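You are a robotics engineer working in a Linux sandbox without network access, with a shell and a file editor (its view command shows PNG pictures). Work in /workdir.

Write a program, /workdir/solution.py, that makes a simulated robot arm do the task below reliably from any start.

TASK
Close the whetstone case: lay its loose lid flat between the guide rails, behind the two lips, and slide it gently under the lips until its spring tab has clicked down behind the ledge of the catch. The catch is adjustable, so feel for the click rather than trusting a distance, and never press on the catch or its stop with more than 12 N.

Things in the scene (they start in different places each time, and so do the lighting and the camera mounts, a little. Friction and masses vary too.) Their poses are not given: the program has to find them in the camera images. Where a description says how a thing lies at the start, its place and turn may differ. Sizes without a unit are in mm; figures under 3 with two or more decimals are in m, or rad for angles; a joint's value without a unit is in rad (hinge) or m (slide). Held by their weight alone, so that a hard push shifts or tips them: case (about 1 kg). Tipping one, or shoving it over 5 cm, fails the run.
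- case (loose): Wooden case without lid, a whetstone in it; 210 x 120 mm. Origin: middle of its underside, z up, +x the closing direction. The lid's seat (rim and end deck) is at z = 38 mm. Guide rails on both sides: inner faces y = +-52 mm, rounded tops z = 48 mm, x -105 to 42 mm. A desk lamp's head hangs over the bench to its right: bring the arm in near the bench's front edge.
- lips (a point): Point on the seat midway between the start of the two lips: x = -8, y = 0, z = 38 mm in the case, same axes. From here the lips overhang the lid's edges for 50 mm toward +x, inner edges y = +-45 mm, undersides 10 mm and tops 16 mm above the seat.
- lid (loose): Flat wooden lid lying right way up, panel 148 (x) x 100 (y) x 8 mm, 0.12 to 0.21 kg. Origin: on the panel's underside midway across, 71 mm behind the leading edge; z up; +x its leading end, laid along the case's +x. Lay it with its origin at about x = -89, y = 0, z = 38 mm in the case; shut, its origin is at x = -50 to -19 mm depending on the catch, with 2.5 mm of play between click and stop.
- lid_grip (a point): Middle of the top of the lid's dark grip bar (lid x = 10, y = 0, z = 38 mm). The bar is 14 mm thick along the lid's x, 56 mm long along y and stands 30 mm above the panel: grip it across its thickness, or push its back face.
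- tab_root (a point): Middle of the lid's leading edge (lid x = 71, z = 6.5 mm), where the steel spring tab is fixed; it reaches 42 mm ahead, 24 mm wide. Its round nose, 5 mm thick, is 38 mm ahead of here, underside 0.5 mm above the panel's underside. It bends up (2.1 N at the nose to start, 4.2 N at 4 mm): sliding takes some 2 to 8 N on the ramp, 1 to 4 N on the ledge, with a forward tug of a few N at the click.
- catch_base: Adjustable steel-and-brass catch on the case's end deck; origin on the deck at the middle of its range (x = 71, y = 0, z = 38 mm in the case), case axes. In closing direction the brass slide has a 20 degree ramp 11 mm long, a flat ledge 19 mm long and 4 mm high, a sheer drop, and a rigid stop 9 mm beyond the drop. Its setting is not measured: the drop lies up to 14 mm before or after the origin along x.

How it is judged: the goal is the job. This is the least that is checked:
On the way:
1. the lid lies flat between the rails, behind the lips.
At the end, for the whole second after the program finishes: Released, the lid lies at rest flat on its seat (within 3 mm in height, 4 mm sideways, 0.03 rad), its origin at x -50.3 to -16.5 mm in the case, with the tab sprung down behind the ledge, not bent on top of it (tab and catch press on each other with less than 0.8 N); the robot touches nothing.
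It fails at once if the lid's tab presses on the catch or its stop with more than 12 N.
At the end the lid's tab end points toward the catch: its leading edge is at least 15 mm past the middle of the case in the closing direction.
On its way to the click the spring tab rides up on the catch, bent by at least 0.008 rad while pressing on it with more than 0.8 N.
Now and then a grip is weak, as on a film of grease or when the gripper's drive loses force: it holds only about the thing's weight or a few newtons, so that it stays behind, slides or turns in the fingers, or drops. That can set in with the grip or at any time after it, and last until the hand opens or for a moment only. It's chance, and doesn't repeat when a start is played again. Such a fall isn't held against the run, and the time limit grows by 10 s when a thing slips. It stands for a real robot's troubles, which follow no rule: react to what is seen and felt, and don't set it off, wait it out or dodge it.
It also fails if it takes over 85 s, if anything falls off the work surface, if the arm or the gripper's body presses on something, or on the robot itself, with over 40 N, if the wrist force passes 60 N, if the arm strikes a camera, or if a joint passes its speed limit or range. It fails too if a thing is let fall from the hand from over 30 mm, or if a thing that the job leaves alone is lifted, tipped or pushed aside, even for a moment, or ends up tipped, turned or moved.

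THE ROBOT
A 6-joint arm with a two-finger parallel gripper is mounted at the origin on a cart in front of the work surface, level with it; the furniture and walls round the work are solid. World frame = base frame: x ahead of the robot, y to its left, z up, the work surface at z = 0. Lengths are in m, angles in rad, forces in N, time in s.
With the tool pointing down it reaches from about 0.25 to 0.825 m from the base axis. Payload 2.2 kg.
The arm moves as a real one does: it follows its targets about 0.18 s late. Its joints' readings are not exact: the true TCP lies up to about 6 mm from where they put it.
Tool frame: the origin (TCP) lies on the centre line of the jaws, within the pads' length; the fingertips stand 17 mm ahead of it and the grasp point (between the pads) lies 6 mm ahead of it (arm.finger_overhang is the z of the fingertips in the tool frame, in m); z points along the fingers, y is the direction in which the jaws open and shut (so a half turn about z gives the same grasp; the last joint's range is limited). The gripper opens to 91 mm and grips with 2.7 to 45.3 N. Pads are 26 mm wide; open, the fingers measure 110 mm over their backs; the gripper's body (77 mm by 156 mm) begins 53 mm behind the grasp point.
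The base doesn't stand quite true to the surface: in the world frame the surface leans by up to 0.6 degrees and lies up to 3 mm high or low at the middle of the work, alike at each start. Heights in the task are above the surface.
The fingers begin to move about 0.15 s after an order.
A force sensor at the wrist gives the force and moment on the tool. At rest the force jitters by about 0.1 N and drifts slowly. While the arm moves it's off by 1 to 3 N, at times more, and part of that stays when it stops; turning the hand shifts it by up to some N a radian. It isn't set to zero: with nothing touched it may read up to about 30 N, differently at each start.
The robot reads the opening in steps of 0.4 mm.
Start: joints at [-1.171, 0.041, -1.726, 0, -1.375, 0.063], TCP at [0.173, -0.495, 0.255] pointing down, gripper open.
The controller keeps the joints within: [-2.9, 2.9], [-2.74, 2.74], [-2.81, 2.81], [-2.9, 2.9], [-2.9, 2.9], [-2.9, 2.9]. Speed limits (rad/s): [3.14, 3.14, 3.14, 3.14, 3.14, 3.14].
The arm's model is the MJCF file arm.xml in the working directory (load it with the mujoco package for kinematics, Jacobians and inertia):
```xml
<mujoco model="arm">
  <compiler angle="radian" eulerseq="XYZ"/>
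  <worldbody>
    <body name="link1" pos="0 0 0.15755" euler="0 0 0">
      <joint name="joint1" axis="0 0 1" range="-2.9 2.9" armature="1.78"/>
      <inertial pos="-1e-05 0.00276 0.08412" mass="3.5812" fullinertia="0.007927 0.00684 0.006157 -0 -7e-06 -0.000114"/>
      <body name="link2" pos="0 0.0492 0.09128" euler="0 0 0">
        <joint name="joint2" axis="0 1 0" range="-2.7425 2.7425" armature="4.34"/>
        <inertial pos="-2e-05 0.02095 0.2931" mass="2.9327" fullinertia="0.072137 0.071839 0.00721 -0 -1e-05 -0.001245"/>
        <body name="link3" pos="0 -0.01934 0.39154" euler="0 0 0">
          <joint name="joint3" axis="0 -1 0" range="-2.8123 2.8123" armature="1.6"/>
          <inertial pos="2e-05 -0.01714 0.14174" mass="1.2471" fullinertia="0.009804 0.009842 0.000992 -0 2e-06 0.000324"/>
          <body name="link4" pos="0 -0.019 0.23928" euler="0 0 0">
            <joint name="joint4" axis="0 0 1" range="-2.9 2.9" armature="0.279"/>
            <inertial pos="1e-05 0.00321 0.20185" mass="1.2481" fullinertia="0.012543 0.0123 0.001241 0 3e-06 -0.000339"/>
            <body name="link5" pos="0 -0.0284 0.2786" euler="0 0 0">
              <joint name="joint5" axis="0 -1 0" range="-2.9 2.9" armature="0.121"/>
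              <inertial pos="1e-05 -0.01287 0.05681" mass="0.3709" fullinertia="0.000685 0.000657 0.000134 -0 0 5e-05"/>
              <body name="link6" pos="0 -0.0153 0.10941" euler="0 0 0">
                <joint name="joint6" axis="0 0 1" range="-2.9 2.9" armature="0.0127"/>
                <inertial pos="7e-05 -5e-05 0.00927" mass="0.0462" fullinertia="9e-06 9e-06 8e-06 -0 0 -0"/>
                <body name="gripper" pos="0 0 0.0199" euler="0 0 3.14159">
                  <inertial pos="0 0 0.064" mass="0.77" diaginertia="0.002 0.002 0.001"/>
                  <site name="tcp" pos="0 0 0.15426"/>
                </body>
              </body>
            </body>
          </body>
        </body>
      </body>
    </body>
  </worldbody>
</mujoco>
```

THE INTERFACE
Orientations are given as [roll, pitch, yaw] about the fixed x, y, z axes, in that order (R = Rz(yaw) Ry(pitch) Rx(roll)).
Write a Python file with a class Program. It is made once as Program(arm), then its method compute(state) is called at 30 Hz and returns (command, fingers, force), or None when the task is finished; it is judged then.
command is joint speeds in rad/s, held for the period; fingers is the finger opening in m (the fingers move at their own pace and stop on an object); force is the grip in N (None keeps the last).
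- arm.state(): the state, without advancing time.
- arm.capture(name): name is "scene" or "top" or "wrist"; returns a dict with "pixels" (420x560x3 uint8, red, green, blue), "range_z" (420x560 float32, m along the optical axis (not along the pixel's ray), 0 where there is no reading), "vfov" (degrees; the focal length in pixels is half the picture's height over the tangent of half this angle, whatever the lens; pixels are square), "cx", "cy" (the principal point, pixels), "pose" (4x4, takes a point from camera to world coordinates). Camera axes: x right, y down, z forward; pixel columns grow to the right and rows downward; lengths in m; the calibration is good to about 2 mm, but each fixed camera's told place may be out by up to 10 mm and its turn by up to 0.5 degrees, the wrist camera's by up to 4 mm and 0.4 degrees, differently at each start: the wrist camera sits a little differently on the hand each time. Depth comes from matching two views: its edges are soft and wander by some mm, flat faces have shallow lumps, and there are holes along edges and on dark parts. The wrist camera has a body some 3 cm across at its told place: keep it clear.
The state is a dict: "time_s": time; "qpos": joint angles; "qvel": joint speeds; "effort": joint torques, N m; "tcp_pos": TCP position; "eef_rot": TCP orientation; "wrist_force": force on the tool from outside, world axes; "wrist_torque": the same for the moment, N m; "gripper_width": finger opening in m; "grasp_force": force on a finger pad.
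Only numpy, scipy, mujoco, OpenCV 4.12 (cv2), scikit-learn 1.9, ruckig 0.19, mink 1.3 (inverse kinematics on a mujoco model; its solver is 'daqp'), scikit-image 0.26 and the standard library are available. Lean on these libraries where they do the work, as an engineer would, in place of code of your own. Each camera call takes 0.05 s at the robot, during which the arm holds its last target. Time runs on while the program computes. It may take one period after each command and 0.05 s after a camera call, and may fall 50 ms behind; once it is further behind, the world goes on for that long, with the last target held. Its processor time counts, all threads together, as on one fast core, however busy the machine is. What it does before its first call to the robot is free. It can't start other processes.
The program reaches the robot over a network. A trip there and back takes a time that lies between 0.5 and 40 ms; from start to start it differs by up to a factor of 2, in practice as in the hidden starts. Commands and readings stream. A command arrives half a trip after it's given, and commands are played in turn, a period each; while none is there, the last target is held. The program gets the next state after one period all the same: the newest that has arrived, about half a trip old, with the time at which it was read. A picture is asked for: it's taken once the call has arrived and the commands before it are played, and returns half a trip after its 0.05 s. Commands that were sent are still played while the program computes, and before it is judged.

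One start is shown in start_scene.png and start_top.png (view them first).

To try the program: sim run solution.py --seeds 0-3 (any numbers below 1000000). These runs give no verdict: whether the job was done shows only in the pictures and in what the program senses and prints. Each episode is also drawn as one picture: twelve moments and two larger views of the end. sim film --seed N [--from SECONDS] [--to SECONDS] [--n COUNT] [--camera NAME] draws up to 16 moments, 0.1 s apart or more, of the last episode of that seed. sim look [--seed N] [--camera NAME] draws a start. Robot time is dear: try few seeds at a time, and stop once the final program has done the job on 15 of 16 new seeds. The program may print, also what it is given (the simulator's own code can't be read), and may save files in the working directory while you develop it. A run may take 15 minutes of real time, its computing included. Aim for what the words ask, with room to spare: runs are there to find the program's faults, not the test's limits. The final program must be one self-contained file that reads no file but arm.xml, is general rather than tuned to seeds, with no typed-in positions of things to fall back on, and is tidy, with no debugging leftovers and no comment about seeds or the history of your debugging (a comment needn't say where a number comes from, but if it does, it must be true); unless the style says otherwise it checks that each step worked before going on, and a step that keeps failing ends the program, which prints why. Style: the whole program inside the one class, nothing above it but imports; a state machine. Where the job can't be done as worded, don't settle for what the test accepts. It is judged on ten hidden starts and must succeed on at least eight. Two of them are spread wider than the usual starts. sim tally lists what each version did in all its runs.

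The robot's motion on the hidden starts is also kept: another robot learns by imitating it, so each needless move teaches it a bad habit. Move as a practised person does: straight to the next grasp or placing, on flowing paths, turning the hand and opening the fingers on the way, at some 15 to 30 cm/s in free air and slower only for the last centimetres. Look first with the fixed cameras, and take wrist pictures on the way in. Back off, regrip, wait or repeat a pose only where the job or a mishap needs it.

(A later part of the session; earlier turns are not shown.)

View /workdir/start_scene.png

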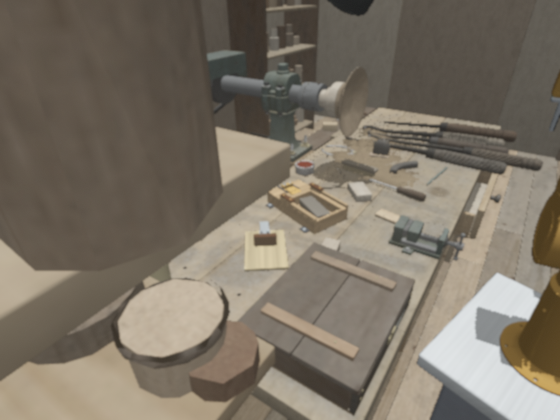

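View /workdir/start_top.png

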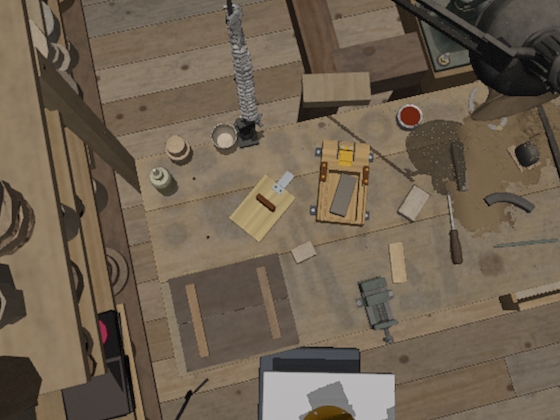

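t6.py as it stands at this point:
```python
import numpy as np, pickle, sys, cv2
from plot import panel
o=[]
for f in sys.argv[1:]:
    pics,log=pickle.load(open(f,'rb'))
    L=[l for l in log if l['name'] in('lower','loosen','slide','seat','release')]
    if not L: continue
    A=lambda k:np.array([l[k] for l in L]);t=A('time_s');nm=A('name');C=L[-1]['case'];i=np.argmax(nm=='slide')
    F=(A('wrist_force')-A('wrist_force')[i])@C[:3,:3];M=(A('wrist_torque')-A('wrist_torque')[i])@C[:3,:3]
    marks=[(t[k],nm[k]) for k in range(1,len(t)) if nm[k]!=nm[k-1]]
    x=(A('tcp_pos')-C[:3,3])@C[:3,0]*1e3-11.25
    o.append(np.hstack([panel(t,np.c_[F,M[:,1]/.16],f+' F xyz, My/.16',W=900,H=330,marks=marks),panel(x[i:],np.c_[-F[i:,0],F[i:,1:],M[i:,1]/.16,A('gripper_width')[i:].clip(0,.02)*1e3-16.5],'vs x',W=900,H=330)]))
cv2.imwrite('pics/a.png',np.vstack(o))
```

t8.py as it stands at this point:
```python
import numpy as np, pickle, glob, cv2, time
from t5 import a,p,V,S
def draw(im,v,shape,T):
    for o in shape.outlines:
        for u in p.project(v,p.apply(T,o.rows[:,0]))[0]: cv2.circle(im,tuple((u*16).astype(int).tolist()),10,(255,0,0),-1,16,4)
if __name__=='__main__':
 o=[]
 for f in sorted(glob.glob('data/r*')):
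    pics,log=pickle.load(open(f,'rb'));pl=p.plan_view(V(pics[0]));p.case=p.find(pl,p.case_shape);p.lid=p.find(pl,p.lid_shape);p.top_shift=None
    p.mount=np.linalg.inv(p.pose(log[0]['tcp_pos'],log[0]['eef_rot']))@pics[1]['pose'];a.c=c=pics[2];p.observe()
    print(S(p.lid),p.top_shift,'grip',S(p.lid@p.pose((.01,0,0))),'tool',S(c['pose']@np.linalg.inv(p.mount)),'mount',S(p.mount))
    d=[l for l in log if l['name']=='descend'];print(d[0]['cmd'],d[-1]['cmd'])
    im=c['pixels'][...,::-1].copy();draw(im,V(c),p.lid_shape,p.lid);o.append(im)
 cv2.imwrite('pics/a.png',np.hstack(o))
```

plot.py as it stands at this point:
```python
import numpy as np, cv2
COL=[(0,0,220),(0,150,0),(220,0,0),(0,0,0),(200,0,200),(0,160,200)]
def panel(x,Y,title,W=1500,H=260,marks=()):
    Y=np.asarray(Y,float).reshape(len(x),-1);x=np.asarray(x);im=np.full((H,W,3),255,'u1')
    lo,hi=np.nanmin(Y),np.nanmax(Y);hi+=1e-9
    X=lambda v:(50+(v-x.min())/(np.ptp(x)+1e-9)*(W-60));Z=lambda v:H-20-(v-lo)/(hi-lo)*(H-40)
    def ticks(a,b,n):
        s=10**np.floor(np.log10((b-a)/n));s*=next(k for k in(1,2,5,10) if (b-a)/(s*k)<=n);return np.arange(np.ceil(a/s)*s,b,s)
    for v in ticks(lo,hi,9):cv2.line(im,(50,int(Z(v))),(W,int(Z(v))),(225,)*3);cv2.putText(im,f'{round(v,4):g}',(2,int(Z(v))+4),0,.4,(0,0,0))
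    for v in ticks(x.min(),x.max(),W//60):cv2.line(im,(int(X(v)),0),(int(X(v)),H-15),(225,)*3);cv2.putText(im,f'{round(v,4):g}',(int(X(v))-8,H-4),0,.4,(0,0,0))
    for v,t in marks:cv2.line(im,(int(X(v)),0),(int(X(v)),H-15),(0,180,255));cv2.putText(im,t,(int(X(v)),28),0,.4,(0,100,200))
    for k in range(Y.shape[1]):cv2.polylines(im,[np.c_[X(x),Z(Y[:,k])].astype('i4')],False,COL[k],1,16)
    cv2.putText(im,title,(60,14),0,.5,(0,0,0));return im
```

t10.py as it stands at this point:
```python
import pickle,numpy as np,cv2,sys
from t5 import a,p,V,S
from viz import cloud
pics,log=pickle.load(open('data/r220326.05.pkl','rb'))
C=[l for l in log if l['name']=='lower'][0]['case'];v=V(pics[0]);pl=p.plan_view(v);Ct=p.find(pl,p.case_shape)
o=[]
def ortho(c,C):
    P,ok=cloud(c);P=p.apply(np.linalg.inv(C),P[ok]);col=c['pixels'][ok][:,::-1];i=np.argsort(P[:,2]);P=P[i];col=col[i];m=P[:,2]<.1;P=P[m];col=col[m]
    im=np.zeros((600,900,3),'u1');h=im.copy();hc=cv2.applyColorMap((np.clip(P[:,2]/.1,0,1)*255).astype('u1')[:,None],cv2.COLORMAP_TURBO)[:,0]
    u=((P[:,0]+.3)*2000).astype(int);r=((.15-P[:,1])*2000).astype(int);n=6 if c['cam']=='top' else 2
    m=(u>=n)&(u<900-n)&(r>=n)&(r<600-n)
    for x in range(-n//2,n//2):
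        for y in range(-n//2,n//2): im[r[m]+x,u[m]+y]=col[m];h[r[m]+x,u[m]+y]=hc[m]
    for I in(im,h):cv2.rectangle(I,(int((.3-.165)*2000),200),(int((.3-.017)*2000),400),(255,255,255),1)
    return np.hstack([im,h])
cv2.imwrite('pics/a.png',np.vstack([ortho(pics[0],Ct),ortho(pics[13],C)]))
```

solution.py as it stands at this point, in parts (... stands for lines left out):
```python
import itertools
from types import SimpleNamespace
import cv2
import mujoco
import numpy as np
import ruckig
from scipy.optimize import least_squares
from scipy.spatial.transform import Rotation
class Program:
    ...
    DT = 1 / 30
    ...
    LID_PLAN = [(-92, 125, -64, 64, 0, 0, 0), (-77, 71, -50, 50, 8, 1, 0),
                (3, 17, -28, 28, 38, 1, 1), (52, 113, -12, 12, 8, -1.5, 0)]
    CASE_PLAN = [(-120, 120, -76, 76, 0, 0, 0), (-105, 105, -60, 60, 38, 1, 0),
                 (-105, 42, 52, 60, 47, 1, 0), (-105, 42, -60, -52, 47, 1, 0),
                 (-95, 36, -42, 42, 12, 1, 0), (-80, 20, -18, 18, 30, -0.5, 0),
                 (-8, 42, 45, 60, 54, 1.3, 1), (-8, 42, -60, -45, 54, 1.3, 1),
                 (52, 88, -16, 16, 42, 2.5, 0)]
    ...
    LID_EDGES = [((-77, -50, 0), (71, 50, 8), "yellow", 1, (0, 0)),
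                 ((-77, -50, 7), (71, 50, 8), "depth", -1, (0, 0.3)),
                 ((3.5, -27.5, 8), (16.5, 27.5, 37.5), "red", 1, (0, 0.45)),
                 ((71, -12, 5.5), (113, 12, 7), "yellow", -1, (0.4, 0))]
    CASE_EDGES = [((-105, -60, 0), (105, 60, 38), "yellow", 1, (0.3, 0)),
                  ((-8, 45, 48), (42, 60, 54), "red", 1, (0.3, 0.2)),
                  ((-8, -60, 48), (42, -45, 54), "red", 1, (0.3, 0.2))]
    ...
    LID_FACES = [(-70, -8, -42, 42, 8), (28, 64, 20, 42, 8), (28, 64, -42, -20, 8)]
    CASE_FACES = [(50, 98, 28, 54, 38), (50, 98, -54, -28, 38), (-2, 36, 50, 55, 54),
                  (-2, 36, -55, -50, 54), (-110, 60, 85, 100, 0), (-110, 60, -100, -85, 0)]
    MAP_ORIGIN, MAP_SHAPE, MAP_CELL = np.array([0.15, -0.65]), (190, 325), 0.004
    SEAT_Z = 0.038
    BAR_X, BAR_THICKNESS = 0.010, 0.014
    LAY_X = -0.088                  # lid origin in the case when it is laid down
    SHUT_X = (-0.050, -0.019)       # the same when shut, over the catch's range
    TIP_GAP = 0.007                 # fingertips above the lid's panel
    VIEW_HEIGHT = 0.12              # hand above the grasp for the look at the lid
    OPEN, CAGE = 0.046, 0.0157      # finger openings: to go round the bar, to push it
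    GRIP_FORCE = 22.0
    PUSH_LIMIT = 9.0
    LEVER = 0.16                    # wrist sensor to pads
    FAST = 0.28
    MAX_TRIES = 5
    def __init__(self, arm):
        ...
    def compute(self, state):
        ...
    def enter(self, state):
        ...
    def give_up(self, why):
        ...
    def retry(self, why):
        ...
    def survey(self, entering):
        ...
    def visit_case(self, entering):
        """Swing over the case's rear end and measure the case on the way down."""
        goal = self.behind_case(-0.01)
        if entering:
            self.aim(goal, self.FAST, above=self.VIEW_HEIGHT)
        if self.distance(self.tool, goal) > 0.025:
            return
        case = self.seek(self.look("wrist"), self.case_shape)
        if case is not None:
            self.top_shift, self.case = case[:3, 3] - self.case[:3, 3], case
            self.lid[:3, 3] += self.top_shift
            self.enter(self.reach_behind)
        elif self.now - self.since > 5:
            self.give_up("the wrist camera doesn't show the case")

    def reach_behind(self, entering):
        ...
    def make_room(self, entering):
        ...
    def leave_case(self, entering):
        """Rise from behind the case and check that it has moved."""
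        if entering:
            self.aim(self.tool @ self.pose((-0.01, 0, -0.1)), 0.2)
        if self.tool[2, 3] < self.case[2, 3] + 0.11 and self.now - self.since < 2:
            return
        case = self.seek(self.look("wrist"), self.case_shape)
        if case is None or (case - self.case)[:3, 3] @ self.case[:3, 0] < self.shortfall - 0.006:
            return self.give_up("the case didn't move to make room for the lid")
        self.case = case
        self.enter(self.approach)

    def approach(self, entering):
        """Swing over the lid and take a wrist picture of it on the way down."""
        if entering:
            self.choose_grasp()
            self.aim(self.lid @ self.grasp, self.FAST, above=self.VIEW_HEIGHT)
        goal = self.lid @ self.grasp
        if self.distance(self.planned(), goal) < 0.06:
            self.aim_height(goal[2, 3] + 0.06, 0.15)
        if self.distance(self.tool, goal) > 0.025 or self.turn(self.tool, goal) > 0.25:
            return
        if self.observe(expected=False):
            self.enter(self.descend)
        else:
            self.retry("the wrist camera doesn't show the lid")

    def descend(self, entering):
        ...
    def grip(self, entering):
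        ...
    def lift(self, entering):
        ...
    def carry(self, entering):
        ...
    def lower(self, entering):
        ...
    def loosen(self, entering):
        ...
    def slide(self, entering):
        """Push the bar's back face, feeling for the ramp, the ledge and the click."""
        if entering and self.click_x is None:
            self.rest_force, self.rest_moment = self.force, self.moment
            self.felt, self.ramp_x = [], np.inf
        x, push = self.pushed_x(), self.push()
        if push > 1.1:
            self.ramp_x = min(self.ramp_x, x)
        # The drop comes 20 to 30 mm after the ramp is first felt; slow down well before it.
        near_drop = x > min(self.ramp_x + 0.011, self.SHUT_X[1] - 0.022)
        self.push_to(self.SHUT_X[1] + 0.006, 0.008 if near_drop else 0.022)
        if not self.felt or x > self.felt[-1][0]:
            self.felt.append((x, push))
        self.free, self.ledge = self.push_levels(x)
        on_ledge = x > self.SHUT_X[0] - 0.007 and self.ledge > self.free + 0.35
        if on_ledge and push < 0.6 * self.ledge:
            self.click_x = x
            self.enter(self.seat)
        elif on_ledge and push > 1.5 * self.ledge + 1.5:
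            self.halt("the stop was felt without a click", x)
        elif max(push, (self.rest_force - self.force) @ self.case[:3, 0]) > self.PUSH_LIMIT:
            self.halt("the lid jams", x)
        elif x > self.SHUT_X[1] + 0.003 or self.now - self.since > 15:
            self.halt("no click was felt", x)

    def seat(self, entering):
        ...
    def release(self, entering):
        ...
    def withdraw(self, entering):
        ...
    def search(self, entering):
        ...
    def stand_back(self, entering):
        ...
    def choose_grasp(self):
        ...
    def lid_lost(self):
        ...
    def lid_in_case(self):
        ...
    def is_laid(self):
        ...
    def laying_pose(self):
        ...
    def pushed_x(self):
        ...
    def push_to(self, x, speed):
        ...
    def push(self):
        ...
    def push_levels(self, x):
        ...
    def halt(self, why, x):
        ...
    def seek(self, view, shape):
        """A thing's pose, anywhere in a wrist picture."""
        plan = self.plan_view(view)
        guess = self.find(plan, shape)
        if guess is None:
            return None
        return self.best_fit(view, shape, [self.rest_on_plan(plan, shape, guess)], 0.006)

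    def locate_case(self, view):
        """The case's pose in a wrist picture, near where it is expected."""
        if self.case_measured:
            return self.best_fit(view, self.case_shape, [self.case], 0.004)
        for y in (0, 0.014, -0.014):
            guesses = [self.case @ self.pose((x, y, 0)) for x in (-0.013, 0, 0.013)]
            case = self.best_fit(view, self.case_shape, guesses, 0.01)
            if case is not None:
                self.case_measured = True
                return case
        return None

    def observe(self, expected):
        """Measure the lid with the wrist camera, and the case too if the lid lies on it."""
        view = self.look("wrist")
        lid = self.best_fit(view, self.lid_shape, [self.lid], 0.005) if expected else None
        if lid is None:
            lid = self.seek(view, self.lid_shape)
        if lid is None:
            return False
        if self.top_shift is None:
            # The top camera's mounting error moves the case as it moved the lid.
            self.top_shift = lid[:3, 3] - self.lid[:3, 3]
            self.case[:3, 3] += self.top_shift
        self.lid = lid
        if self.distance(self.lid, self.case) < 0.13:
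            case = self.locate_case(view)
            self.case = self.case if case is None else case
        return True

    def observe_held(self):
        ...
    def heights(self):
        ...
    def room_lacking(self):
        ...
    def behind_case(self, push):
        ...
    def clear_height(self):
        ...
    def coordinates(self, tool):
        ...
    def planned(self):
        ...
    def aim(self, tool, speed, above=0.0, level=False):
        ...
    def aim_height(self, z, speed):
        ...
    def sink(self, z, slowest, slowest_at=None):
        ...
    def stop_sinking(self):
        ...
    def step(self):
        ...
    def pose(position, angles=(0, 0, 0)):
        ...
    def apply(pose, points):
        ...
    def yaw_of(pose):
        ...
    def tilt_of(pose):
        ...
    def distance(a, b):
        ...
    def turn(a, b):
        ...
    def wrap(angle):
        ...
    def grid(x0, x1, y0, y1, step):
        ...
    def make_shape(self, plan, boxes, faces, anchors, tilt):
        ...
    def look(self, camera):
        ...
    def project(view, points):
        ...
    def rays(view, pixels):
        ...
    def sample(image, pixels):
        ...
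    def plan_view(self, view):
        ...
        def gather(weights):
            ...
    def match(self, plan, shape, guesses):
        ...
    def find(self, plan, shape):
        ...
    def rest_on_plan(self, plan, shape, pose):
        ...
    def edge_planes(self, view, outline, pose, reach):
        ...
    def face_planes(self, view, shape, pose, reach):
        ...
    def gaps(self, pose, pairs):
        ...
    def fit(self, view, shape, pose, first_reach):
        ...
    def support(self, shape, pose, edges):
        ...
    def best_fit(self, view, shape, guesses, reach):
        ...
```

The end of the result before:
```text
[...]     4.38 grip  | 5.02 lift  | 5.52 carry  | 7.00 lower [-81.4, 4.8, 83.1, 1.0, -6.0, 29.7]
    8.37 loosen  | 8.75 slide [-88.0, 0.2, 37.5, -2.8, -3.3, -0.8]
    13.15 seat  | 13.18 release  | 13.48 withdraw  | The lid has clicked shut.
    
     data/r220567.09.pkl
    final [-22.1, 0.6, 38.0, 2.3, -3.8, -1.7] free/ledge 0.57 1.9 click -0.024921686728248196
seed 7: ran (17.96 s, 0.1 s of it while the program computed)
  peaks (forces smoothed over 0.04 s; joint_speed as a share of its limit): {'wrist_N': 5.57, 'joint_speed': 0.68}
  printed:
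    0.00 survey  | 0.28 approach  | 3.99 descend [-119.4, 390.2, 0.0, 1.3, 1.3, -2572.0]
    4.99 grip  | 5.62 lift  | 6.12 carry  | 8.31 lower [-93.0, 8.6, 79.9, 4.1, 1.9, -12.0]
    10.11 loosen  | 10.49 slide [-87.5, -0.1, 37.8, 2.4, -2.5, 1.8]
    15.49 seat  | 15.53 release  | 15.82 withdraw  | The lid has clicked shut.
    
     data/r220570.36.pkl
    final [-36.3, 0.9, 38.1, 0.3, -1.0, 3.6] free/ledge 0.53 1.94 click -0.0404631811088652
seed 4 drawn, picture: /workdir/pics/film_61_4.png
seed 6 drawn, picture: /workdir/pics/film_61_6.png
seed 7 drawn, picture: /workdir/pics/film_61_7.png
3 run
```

```bash
cd /workdir; python t6.py data/r220567.09.pkl data/r220570.36.pkl; cat > t12.py <<'E'
from t8 import *
from plot import panel
pics,log=pickle.load(open('data/r220563.53.pkl','rb'));o=[]
for c in pics[2],pics[3],pics[-1]:
    v=V(c);pl=p.plan_view(v);g=p.find(pl,p.case_shape);print(S(g));im=c['pixels'][...,::-1].copy()
    if g is not None:
        g=p.rest_on_plan(pl,p.case_shape,g);print(S(g));s,T=p.fit(v,p.case_shape,g,.006);print(s,S(T),p.dbg);draw(im,v,p.case_shape,T)
    o.append(im)
o=[np.hstack(o)]
for f in('data/r220567.09.pkl','data/r220570.36.pkl'):
    _,L=pickle.load(open(f,'rb'));A=lambda k:np.array([l[k] for l in L]);t=A('time_s');nm=A('name');marks=[(t[k],nm[k]) for k in range(1,len(t)) if nm[k]!=nm[k-1]]
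    v=np.gradient(A('tcp_pos'),t,axis=0);o.append(panel(t,np.c_[np.linalg.norm(v[:,:2],axis=1),v[:,2],A('tcp_pos')[:,2],A('qvel')[:,5]/10],'vxy vz z q6/10',W=1680,H=330,marks=marks))
cv2.imwrite('pics/b.png',np.vstack(o))
E
python t12.py
```

View /workdir/pics/b.png

View /workdir/pics/a.png

```text
None
None
None
```

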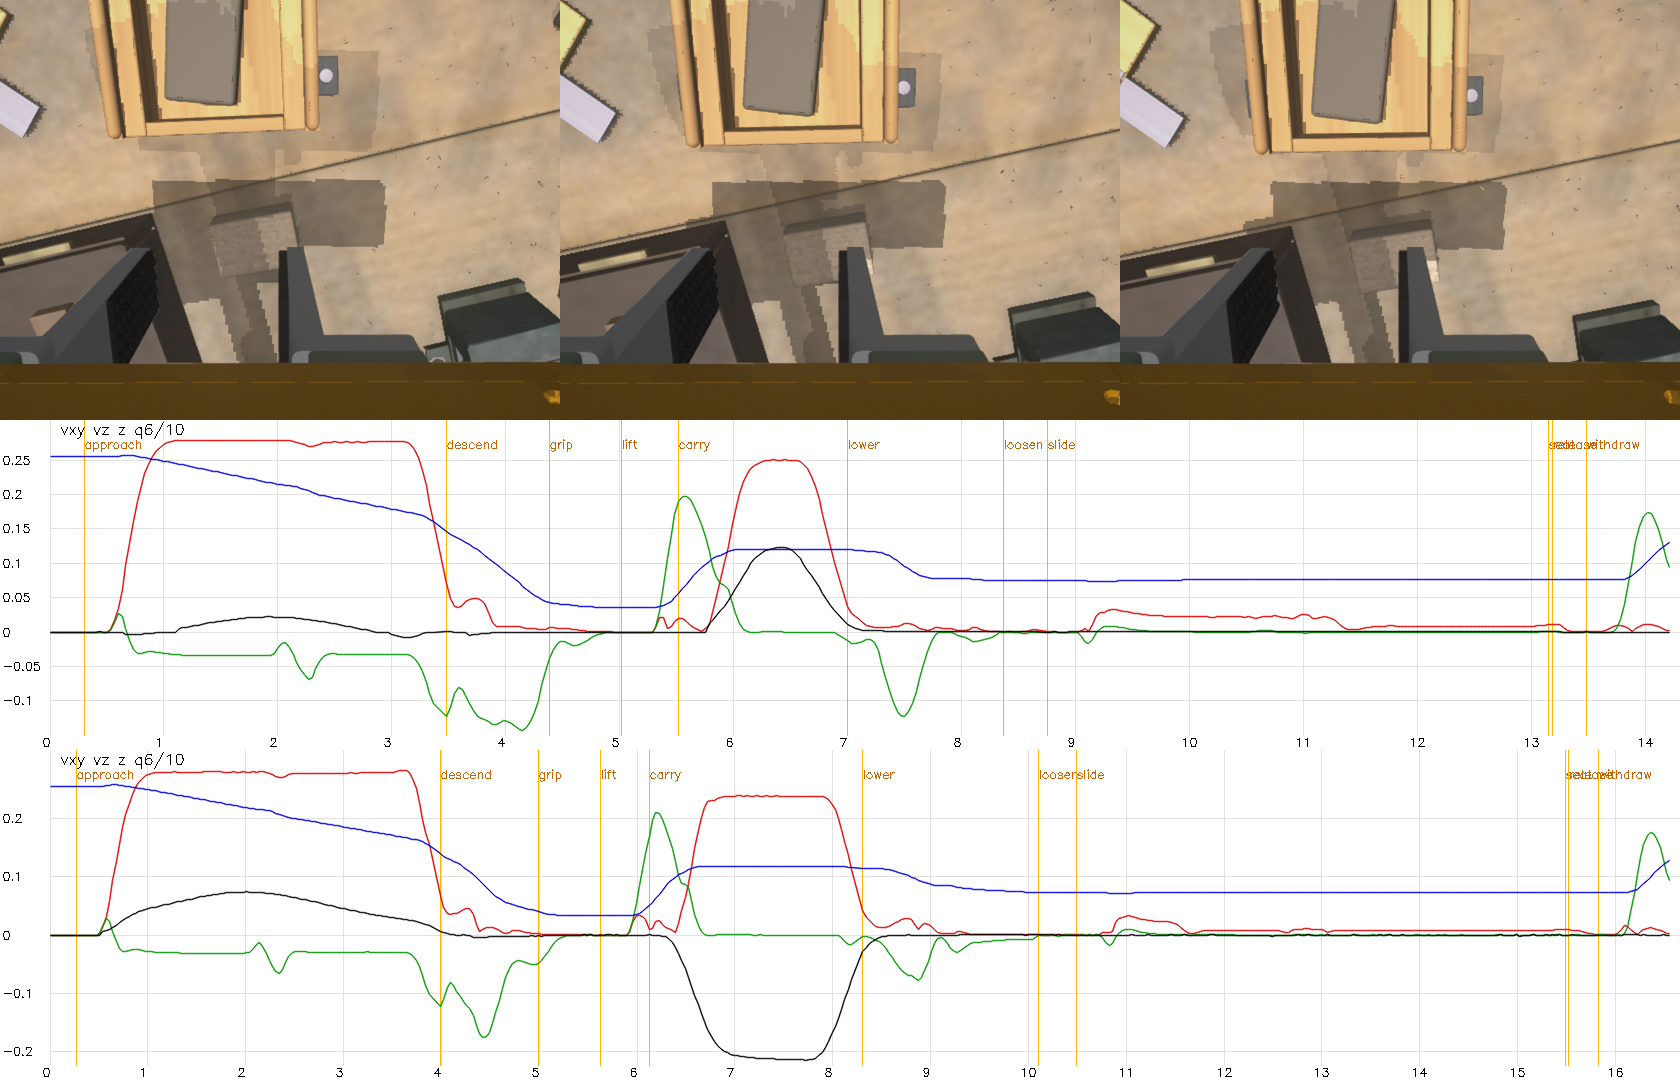

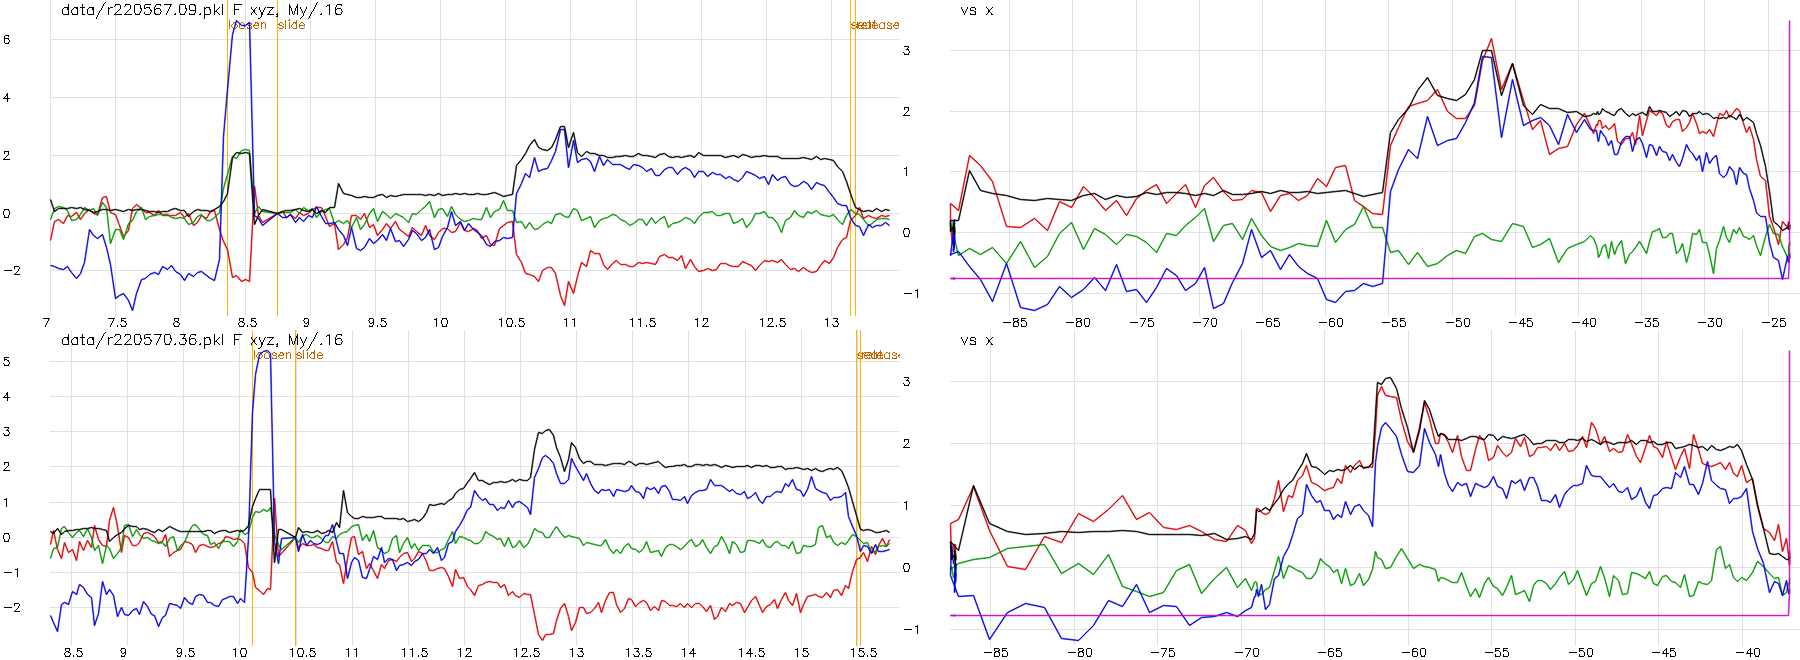

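```bash
cd /workdir; python - <<'E'
s=open('solution.py').read()
def rep(a,b):
    global s
    assert s.count(a)>=1,a
    s=s.replace(a,b)
def between(a,b,new):
    global s
    i=s.index(a);j=s.index(b,i) if b else len(s)
    s=s[:i]+new+s[j:]
rep('''        case = self.seek(self.look("wrist"), self.case_shape)
        if case is not None:''','''        case = self.locate_case(self.look("wrist"))
        if case is not None:''')
between('''        case = self.seek(self.look("wrist"), self.case_shape)''',"    def approach",'''        before = self.case
        self.case, self.case_measured = before @ self.pose((self.shortfall, 0, 0)), False
        case = self.locate_case(self.look("wrist"))
        if case is None or (case - before)[:3, 3] @ before[:3, 0] < self.shortfall - 0.006:
            return self.give_up("the case didn't move to make room for the lid")
        self.case, self.case_measured = case, False
        self.enter(self.approach)

''')
between("    def seek(","    def locate_case",'''    def seek_lid(self, view):
        """The lid's pose, anywhere in a wrist picture."""
        plan = self.plan_view(view)
        guess = self.find(plan, self.lid_shape)
        if guess is None:
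            return None
        return self.best_fit(view, self.lid_shape, [self.rest_on_plan(plan, self.lid_shape, guess)], 0.006)

''')
rep("self.seek(view, self.lid_shape)","self.seek_lid(view)")
rep("        if push > 1.1:\n","        if push > 1.1 and self.felt and x > self.felt[0][0] + 0.005:\n")
open('solution.py','w').write(s)
E
python - <<'E'
from t8 import *
pics,log=pickle.load(open('data/r220563.53.pkl','rb'));C=p.find(p.plan_view(V(pics[0])),p.case_shape);print(S(C))
for c in pics[2],pics[3],pics[-1]:
    p.case=C;p.case_measured=False;print(S(p.locate_case(V(c))))
print(S([l for l in pickle.load(open('data/r220326.05.pkl','rb'))[1] if l['name']=='lower'][0]['case']))
E
cat solution.py devtail.py > dev.py; sim run dev.py --seeds 4,131,119
```

```text
[584.4  95.3  -8.8   0.    0.   62. ]
None
None
None
[595.2  96.6  -2.4  -4.4  -1.8  77.1]
seed 4: ran (6.42 s, 0.07 s of it while the program computed)
  peaks (forces smoothed over 0.04 s; joint_speed as a share of its limit): {'wrist_N': 0.92, 'joint_speed': 0.24}
  printed:
    0.00 survey  | 0.25 visit_case  | Stopped: the wrist camera doesn't show the case.
    
     data/r220621.75.pkl
seed 131: ran (15.94 s, 0.17 s of it while the program computed)
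  peaks (forces smoothed over 0.04 s; joint_speed as a share of its limit): {'wrist_N': 7.99, 'joint_speed': 0.6}
  printed:
    0.00 survey  | 0.28 approach  | 3.80 descend [-85.8, 188.6, 0.0, 12.1, 4.4, -2563.0]
    4.80 grip  | 5.43 lift  | 6.03 carry  | 8.62 lower [-90.8, 0.8, 79.3, -6.1, -2.1, -15.9]
    10.26 loosen  | 10.64 slide [-87.4, 0.3, 37.9, -0.2, -1.6, 1.2]
    13.47 seat  | 13.51 release  | 13.81 withdraw  | The lid has clicked shut.
    
     data/r220627.19.pkl
    final [-47.0, 1.3, 37.9, 1.0, -1.5, -0.3] free/ledge 0.41 1.58 click -0.04968201366906539
seed 119: ran (19.55 s, 0.13 s of it while the program computed)
  peaks (forces smoothed over 0.04 s; joint_speed as a share of its limit): {'wrist_N': 5.45, 'joint_speed': 0.3}
  printed:
    0.00 survey  | 0.31 approach  | 4.12 descend [-59.1, 309.3, 0.0, 2.7, -1.1, -316.9]
    5.12 grip  | 5.75 lift  | Trying again: the lid stayed behind.
    6.32 search  | 6.96 approach  | 7.08 descend [-62.5, 307.6, -0.1, 1.3, -1.0, -325.2]
    8.41 grip  | 9.04 lift  | 9.61 carry  | 11.29 lower [-82.4, 6.0, 90.9, 2.8, -8.7, -18.7]
    12.79 loosen  | 13.17 slide [-87.8, -0.7, 37.8, -2.2, -2.1, -1.0]
    17.13 seat  | 17.17 release  | 17.47 withdraw  | The lid has clicked shut.
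    
     data/r220634.99.pkl
    final [-30.4, -0.2, 38.0, -0.3, -2.6, -6.7] free/ledge 0.37 1.58 click -0.033879887916608016
seed 4 drawn, picture: /workdir/pics/film_64_4.png
seed 119 drawn, picture: /workdir/pics/film_64_119.png
seed 131 drawn, picture: /workdir/pics/film_64_131.png
3 run
```

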